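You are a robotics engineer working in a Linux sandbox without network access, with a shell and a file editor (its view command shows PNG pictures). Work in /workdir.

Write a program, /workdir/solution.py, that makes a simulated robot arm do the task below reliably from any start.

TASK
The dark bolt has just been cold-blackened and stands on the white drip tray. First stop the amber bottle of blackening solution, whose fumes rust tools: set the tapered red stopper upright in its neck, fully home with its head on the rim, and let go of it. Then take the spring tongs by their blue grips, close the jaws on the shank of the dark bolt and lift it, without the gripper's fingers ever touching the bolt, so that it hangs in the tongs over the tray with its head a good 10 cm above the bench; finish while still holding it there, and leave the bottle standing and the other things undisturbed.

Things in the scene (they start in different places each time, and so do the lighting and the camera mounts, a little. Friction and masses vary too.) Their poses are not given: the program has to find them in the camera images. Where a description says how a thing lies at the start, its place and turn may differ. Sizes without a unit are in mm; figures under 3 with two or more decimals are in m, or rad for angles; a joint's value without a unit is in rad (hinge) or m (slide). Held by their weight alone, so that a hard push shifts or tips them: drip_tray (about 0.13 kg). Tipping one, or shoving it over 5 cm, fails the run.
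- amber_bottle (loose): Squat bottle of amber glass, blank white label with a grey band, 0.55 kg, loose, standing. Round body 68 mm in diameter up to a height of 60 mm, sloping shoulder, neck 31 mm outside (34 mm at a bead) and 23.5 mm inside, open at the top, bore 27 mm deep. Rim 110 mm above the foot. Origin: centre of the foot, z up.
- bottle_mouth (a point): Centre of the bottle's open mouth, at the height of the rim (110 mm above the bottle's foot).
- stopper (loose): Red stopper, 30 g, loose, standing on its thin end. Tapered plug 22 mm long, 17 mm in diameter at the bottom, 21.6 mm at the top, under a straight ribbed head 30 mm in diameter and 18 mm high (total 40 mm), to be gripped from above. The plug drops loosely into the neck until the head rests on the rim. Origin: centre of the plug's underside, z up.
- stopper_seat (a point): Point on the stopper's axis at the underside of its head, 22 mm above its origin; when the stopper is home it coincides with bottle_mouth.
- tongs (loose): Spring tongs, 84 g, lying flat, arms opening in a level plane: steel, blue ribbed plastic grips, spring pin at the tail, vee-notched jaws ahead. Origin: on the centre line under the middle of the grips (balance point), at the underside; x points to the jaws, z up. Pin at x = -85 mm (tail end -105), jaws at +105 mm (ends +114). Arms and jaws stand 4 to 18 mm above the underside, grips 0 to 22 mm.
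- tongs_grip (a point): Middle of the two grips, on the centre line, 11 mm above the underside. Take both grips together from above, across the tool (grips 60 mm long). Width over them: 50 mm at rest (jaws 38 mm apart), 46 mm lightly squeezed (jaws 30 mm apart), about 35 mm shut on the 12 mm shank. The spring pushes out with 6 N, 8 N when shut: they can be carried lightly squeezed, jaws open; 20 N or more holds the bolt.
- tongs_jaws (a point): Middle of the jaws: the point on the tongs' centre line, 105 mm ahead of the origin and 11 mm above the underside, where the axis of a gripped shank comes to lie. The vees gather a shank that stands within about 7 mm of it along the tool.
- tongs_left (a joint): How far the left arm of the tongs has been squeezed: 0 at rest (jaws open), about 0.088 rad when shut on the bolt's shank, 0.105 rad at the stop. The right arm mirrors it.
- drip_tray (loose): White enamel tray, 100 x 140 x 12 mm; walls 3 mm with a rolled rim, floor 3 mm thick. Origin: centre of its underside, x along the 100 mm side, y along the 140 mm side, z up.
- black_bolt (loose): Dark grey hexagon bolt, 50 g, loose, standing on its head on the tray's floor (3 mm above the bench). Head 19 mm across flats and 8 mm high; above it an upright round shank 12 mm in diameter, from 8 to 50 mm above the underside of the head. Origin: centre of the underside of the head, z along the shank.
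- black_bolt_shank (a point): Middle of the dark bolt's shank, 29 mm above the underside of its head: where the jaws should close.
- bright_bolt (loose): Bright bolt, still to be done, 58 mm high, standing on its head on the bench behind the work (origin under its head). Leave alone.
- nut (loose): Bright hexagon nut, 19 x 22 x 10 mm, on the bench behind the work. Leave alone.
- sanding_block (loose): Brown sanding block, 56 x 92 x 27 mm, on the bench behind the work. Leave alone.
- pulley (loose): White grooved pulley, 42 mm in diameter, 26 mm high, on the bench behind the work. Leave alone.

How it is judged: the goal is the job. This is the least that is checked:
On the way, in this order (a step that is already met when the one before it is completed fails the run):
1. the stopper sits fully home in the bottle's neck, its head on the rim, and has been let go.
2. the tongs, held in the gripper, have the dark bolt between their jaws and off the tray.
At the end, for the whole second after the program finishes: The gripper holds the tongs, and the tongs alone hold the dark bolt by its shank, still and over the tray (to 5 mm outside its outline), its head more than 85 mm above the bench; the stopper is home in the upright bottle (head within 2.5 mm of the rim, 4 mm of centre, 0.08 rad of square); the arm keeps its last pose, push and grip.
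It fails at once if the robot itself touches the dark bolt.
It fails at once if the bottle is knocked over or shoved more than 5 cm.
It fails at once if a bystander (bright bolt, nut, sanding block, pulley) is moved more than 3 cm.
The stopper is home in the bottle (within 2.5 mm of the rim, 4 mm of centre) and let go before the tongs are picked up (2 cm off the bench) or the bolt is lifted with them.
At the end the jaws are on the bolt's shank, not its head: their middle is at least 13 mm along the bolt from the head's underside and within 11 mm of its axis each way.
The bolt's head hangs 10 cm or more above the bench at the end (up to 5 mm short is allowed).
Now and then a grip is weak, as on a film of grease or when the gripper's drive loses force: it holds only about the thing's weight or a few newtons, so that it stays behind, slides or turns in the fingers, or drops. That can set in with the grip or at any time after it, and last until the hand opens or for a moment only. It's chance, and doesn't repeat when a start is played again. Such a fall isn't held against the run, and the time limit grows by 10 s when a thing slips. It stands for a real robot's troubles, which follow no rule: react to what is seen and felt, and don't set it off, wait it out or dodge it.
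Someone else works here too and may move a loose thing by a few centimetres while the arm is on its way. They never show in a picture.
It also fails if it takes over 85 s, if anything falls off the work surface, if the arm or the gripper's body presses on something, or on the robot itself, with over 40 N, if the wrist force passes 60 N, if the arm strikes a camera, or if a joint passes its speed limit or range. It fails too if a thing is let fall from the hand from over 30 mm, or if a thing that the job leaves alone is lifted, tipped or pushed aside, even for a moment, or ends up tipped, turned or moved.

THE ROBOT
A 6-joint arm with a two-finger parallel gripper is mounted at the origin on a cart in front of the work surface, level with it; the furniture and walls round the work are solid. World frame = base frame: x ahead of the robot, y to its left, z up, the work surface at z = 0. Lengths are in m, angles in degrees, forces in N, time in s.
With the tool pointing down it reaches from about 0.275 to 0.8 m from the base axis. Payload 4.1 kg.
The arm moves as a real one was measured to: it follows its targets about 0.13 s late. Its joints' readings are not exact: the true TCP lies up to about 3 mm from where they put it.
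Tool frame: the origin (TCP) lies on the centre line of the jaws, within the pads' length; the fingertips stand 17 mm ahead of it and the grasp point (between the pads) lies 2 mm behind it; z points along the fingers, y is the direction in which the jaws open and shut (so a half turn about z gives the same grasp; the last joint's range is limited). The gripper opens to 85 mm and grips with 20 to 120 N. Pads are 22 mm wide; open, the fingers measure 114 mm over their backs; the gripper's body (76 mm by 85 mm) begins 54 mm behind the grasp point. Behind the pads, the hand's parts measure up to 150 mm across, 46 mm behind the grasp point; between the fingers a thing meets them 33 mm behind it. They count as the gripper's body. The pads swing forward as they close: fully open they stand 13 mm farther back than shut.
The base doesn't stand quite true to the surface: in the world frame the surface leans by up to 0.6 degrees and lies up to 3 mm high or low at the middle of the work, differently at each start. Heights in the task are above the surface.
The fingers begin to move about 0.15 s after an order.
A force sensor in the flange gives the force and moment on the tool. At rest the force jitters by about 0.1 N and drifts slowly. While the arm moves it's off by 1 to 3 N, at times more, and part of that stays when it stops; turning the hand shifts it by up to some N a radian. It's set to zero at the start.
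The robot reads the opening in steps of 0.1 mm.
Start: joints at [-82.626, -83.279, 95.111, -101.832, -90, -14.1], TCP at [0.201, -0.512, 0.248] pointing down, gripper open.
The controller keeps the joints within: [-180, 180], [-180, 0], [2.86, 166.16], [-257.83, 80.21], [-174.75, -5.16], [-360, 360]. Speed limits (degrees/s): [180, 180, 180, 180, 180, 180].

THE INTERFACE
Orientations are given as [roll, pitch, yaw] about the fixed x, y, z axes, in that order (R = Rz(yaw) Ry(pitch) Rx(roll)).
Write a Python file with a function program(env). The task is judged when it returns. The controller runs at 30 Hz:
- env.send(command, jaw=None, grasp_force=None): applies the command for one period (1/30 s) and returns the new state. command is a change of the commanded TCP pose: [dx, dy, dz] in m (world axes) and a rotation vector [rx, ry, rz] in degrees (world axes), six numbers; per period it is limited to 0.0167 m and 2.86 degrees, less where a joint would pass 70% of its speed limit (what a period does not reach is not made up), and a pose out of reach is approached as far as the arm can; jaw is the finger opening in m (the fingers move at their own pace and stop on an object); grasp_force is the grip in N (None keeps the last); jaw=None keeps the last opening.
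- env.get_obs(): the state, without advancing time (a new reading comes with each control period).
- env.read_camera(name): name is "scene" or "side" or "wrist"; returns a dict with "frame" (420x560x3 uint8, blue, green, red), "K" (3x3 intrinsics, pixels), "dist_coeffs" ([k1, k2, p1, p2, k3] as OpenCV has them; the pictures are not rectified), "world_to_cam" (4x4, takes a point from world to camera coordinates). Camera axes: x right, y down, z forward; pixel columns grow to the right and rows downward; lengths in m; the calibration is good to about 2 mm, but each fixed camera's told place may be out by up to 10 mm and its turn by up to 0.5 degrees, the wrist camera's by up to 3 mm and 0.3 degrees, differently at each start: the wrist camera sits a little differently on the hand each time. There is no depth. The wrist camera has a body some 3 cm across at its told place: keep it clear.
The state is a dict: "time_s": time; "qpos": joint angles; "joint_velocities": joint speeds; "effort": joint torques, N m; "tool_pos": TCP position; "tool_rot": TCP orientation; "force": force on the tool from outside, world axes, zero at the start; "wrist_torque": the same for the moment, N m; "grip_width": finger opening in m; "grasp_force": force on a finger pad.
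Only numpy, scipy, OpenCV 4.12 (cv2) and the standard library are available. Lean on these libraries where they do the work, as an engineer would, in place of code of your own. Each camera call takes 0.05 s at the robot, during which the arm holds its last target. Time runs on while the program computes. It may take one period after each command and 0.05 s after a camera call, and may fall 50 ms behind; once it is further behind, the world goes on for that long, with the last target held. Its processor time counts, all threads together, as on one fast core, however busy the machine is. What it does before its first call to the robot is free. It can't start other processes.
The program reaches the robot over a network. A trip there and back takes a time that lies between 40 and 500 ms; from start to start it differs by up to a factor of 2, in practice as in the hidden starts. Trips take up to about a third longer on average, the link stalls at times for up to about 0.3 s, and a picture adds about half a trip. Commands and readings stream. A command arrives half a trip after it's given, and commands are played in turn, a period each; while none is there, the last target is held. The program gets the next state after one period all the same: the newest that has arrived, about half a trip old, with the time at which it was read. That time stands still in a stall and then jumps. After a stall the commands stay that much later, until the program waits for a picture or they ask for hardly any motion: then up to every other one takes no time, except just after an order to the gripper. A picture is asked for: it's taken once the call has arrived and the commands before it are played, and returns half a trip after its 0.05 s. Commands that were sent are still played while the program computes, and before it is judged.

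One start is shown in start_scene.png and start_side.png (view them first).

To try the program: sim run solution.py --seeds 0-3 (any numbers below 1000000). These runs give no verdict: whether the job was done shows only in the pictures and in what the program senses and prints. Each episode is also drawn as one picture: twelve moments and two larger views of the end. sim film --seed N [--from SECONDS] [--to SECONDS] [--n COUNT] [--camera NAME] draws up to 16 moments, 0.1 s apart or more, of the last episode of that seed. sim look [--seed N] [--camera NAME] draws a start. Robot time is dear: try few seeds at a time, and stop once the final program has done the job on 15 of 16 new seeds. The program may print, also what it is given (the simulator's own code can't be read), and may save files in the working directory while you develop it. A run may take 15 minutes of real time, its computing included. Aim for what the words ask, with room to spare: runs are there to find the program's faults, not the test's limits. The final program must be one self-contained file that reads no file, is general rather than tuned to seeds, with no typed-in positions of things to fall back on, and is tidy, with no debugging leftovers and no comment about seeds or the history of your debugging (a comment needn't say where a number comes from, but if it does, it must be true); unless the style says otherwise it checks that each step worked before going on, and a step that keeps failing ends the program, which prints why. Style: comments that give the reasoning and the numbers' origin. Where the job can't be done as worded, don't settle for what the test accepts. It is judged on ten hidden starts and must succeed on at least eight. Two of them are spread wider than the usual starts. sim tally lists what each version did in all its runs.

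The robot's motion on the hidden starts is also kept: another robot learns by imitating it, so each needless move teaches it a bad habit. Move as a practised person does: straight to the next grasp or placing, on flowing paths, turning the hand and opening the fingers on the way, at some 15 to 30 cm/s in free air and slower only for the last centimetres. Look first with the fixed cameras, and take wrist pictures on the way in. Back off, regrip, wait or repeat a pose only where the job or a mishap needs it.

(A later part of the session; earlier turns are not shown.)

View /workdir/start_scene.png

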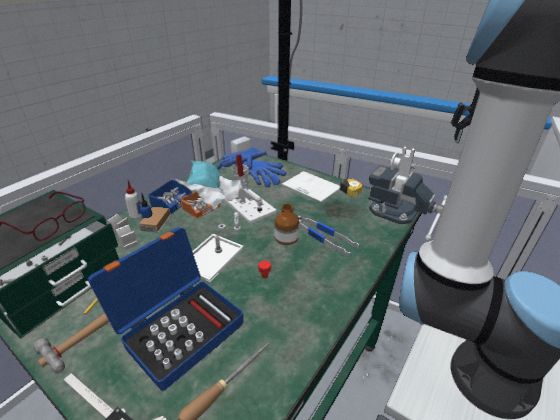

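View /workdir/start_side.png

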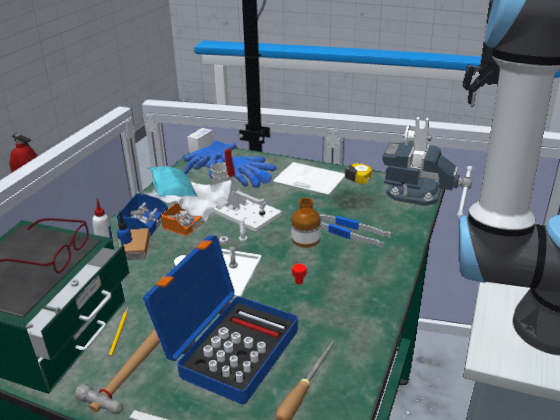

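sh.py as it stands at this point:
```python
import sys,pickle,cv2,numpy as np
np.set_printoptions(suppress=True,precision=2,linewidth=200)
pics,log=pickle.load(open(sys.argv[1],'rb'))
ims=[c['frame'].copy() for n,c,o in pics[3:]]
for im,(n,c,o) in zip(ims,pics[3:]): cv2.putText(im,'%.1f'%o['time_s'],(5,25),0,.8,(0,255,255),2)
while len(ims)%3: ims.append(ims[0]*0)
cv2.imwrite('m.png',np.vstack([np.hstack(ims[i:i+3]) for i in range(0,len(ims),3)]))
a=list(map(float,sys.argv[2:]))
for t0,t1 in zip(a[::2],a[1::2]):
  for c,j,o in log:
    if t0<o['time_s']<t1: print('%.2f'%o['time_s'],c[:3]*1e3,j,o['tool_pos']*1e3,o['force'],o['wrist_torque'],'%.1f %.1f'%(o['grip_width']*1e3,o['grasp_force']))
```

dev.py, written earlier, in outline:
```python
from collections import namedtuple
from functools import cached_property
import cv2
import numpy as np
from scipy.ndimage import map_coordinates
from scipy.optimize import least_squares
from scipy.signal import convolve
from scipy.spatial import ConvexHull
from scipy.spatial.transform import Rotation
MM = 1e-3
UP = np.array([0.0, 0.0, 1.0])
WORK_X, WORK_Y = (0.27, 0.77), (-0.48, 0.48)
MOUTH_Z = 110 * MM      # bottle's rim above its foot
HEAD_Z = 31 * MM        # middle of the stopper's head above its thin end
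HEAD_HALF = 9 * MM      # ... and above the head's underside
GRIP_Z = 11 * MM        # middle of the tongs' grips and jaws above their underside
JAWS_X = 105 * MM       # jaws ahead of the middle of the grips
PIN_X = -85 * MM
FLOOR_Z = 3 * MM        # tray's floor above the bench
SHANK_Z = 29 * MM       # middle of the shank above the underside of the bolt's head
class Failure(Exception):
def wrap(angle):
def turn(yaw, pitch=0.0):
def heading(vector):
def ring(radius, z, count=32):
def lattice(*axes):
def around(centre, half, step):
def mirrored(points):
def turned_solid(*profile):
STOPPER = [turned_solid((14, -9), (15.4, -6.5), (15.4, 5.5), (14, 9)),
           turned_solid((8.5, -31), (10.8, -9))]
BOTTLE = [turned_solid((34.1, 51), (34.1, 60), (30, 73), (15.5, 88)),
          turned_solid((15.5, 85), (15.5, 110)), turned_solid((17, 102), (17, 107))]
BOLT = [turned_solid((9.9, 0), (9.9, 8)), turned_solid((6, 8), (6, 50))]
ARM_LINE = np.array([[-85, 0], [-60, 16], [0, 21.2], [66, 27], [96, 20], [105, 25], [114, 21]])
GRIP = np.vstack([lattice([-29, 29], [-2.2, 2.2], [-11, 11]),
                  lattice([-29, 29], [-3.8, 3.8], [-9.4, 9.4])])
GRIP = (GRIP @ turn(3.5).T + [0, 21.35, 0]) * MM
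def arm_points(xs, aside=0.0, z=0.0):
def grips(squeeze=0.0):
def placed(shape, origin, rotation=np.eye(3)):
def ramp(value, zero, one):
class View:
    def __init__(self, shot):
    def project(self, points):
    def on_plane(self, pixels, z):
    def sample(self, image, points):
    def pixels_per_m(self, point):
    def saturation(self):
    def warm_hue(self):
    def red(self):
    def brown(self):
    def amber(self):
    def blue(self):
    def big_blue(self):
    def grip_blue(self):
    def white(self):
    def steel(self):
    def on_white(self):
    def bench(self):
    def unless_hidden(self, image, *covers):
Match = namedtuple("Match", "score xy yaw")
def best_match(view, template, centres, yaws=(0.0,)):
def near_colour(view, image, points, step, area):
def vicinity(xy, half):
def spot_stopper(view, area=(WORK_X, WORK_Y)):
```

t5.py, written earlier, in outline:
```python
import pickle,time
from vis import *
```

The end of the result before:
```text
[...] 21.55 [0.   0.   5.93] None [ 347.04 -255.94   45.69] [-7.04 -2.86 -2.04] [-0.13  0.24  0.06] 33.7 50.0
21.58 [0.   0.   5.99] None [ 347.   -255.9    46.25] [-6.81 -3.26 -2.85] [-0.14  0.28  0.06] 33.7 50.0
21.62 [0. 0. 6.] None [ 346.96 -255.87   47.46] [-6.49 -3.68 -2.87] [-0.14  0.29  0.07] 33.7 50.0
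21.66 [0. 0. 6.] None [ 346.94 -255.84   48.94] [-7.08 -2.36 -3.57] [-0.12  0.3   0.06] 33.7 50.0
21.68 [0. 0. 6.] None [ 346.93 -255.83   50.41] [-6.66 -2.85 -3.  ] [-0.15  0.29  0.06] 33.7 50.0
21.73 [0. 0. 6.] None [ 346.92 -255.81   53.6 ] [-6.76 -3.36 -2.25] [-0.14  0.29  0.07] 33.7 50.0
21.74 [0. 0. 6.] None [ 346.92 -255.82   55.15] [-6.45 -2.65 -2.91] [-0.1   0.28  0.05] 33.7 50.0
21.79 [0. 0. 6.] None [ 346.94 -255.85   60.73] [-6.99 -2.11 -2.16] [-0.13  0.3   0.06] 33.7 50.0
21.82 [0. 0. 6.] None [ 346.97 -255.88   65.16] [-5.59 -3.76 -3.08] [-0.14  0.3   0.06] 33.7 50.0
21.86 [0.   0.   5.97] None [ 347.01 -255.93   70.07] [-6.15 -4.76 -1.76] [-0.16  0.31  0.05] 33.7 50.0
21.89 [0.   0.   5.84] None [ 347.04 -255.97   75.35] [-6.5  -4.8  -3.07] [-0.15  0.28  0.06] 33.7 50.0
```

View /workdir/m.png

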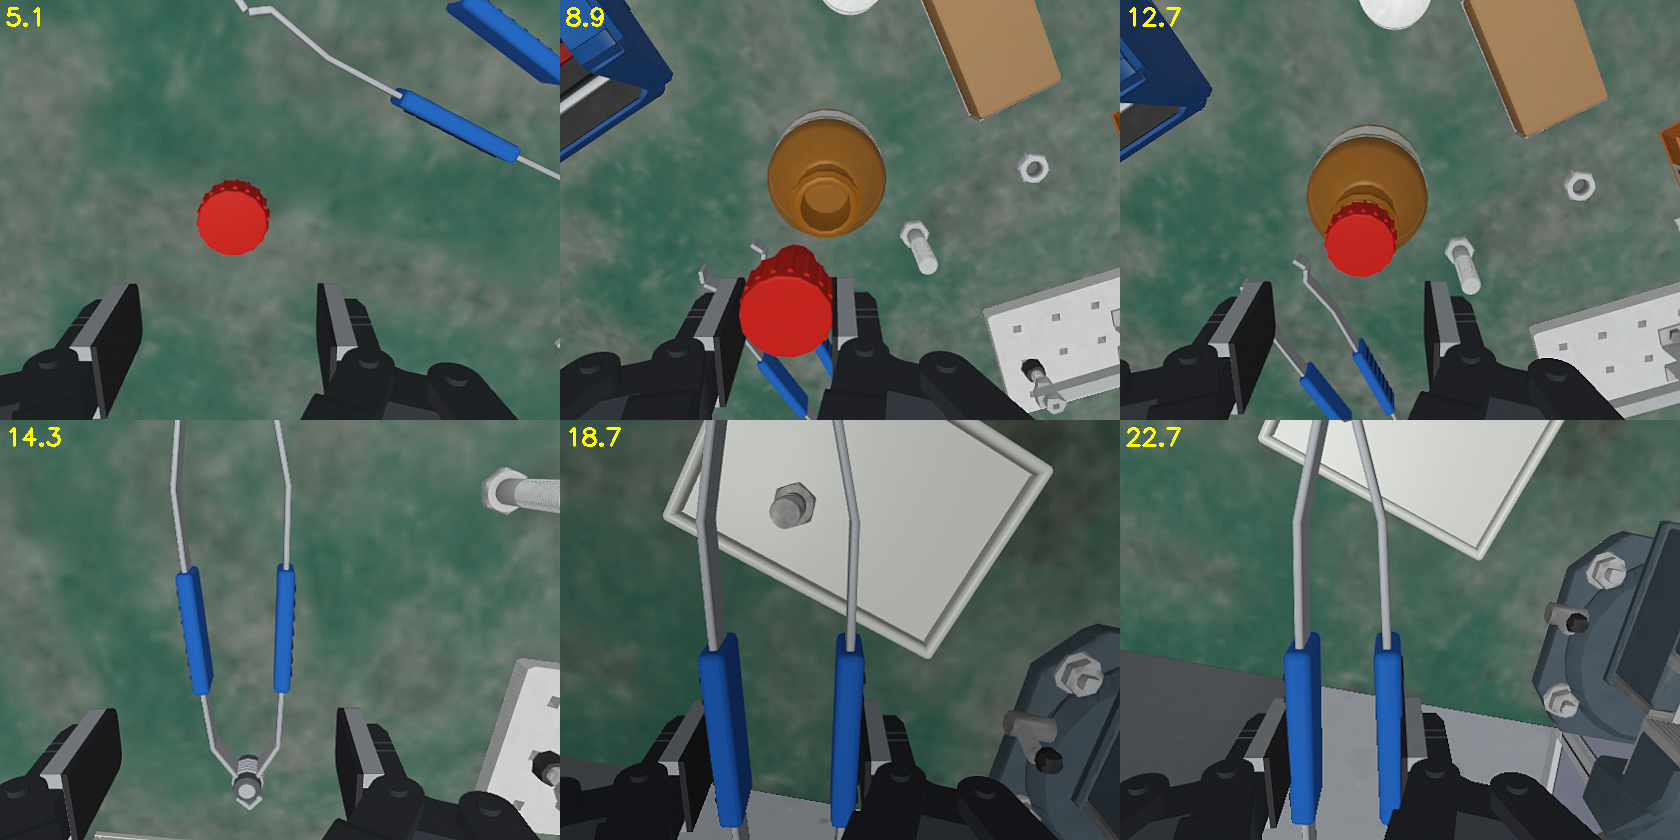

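```bash
cd /workdir; python3 sh.py d/r_91307.pkl 11.1 12.1; cat > t7.py <<'E'
from dev import *
import pickle,sys
from t5 import show,tiles
pics,log=pickle.load(open(sys.argv[1],'rb'))
V=[View(c) for n,c,o in pics[3:]]; C=[c for n,c,o in pics[3:]]
o=pics[2][2]; H=np.eye(4);H[:3,:3]=turn(o['tool_rot'][2]);H[:3,3]=o['tool_pos'];HC=pics[2][1]['world_to_cam']@H
v=V[2]; m=measure_bottle(v,np.array([.656,.055]),0);print(m)
e=outline(v,v.red,v.r-v.g,np.ones(v.r.shape,bool)); f=fit_outline(v,e,lambda p:placed(STOPPER,p),m.position+[0,0,.009],[.005]*3);print(f)
show(v,C[2],e,placed(STOPPER,f.values))
v=V[1]; m=measure_bottle(v,np.array([.656,.055]),0); s=placed(BOTTLE,m.position-[0,0,.11]); show(v,C[1],outline(v,v.brown,v.r-v.b,silhouette(v,s)),s)
for i,sh,col,con,g in((1,STOPPER,'red',lambda v:v.r-v.g,STOPPER_IN_HAND),(4,grips(1.4),'blue',lambda v:v.b-v.g,TONGS_IN_HAND),(5,grips(5.),'blue',lambda v:v.b-v.g,TONGS_IN_HAND)):
    v=V[i];h=v.cam_to_world@HC; t=measure_held(v,h,sh,getattr(v,col),con(v),Thing(g,0,0)); s=placed(sh,h[:3,3]+h[:3,:3]@t.position,h[:3,:3]@turn(t.yaw,t.pitch))
    e=outline(v,getattr(v,col),con(v),silhouette(v,s)); show(v,C[i],e,s); print(t,len(e),np.mean(abs(edge_distance(v,s,e))<1.5))
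    if i>1:
        f=fit_outline(v,e,lambda p:placed(grips(p[5]),h[:3,3]+h[:3,:3]@p[:3],h[:3,:3]@turn(p[3],p[4])),[*t.position,0,0,3],[.005]*3+[3,3,3]);print(f)
v=V[3];t=measure_tongs(v,np.array([.54,-.07]),0);s=placed(grips(),t.position,turn(t.yaw,t.pitch));show(v,C[3],outline(v,v.blue,v.b-v.g,silhouette(v,s)),s)
cv2.imwrite('m.png',np.vstack([np.hstack(tiles[:3]),np.hstack(tiles[3:])]))
E
python3 t7.py d/r_91307.pkl
```

View /workdir/m.png

```text
11.12 [ 0.   0.  -0.2] None [655.47  54.98 135.08] [-7.07 -8.09 -0.57] [-0.28  0.23  0.09] 28.9 20.9
11.14 [ 0.   0.  -0.2] None [655.47  54.98 134.99] [-7.73 -8.09 -0.12] [-0.27  0.24  0.1 ] 28.9 20.9
11.19 [ 0.   0.  -0.2] None [655.55  54.97 134.85] [-8.08 -7.56  3.46] [-0.24  0.44  0.11] 28.9 21.3
11.22 [0. 0. 0.] 0.05 [655.62  54.97 134.8 ] [-7.93 -7.79  5.1 ] [-0.24  0.52  0.1 ] 28.9 21.4
11.25 [0. 0. 0.] 0.05 [655.66  54.96 134.77] [-8.47 -7.87  6.14] [-0.22  0.58  0.11] 28.9 21.5
11.29 [0. 0. 0.] 0.05 [655.74  54.96 134.71] [-9.28 -7.96  7.82] [-0.22  0.69  0.11] 28.9 21.7
11.32 [0. 0. 0.] 0.05 [655.79  54.96 134.68] [-9.48 -8.08  9.  ] [-0.21  0.74  0.11] 28.9 21.8
11.35 [0. 0. 0.] 0.05 [655.85  54.95 134.64] [-9.74 -7.58 10.61] [-0.19  0.83  0.11] 28.9 21.9
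11.39 [0. 0. 0.] 0.05 [655.93  54.94 134.58] [-9.89 -7.71 12.98] [-0.17  0.91  0.09] 28.9 22.1
11.43 [0. 0. 0.] 0.05 [655.99  54.94 134.54] [-9.83 -7.86 13.97] [-0.17  0.98  0.1 ] 28.9 22.2
11.46 [0. 0. 0.] 0.05 [656.05  54.93 134.5 ] [-9.71 -7.79 15.75] [-0.17  1.05  0.1 ] 28.9 22.4
11.48 [0. 0. 0.] 0.05 [656.1   54.93 134.47] [-10.55  -7.42  16.41] [-0.16  1.11  0.11] 28.9 22.5
11.53 [0.   0.   0.06] None [656.18  54.92 134.43] [-10.77  -7.58  18.52] [-0.14  1.17  0.11] 28.9 22.6
11.56 [0.   0.   0.28] None [656.22  54.92 134.39] [-10.9   -7.55  19.58] [-0.14  1.21  0.11] 28.9 22.7
11.59 [0.   0.   0.73] None [656.25  54.91 134.39] [-10.94  -7.14  20.11] [-0.13  1.27  0.1 ] 28.9 22.7
11.62 [0.   0.   1.43] None [656.26  54.92 134.39] [-11.32  -7.27  20.3 ] [-0.14  1.31  0.11] 28.9 22.7
11.66 [0.   0.   2.32] None [656.07  54.94 133.97] [-6.52 -8.08  0.26] [-0.25  0.21  0.09] 32.4 0.0
11.69 [0.   0.   3.33] None [655.66  54.98 133.1 ] [-7.13 -8.37  0.19] [-0.27  0.25  0.09] 37.1 0.0
11.72 [0.   0.   4.34] None [655.52  54.98 132.71] [-6.35 -8.02 -0.26] [-0.26  0.21  0.09] 40.8 0.0
11.76 [0.   0.   5.24] None [655.47  54.98 132.46] [-6.42 -7.97  0.2 ] [-0.27  0.22  0.11] 47.1 0.0
11.79 [0.   0.   5.94] None [655.48  54.97 132.39] [-5.91 -7.85 -0.66] [-0.26  0.21  0.1 ] 49.7 0.0
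11.82 [0.   0.   6.33] None [655.48  54.97 132.37] [-6.02 -8.05 -0.46] [-0.26  0.21  0.1 ] 49.9 0.0
11.85 [0.   0.   6.35] None [655.48  54.97 132.36] [-6.37 -7.97 -0.04] [-0.27  0.21  0.09] 50.0 0.0
11.88 [ 0.   -0.    5.98] None [655.47  54.98 132.4 ] [-6.34 -8.07 -0.33] [-0.26  0.2   0.09] 50.0 0.0
11.92 [0.   0.   5.31] None [655.43  54.98 132.59] [-5.45 -7.85 -0.2 ] [-0.26  0.18  0.09] 50.0 0.0
11.96 [0.   0.   4.44] None [655.4   54.98 133.26] [-5.4  -7.83 -1.21] [-0.27  0.19  0.1 ] 50.0 0.0
11.98 [0.   0.   3.44] None [655.38  54.99 134.02] [-6.15 -8.21 -0.96] [-0.28  0.22  0.1 ] 50.0 0.0
12.02 [ 0.   -0.    2.43] None [655.34  54.99 135.59] [-6.89 -9.05 -2.38] [-0.3   0.24  0.1 ] 50.0 0.0
12.06 [0.   0.   1.52] None [655.31  54.98 138.67] [-6.53 -6.62 -2.43] [-0.26  0.22  0.09] 50.0 0.0
12.08 [0.  0.  0.8] None [655.3   54.98 141.17] [-6.37 -7.4  -1.43] [-0.25  0.22  0.1 ] 50.0 0.0
Thing(position=array([0.66, 0.05, 0.11]), yaw=0.0, pitch=0.0)
Fit(values=array([0.66, 0.05, 0.12]), support=104, share=0.9369369369369369)
Thing(position=array([ 0.  , -0.  , -0.01]), yaw=-0.1446494760365611, pitch=0.47254001114534083) 100 0.99
Thing(position=array([-0.  , -0.  , -0.01]), yaw=-0.2860581858647838, pitch=0.23769943061802695) 366 0.8579234972677595
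Fit(values=array([ 0.  , -0.  , -0.01, -0.41, -1.59,  1.74]), support=330, share=0.9016393442622951)
Thing(position=array([-0.  , -0.  , -0.01]), yaw=-0.47682714941958554, pitch=-0.34665248433726487) 360 0.8388888888888889
Fit(values=array([-0.  , -0.  , -0.01, -0.66, -1.92,  5.13]), support=309, share=0.8583333333333333)
```

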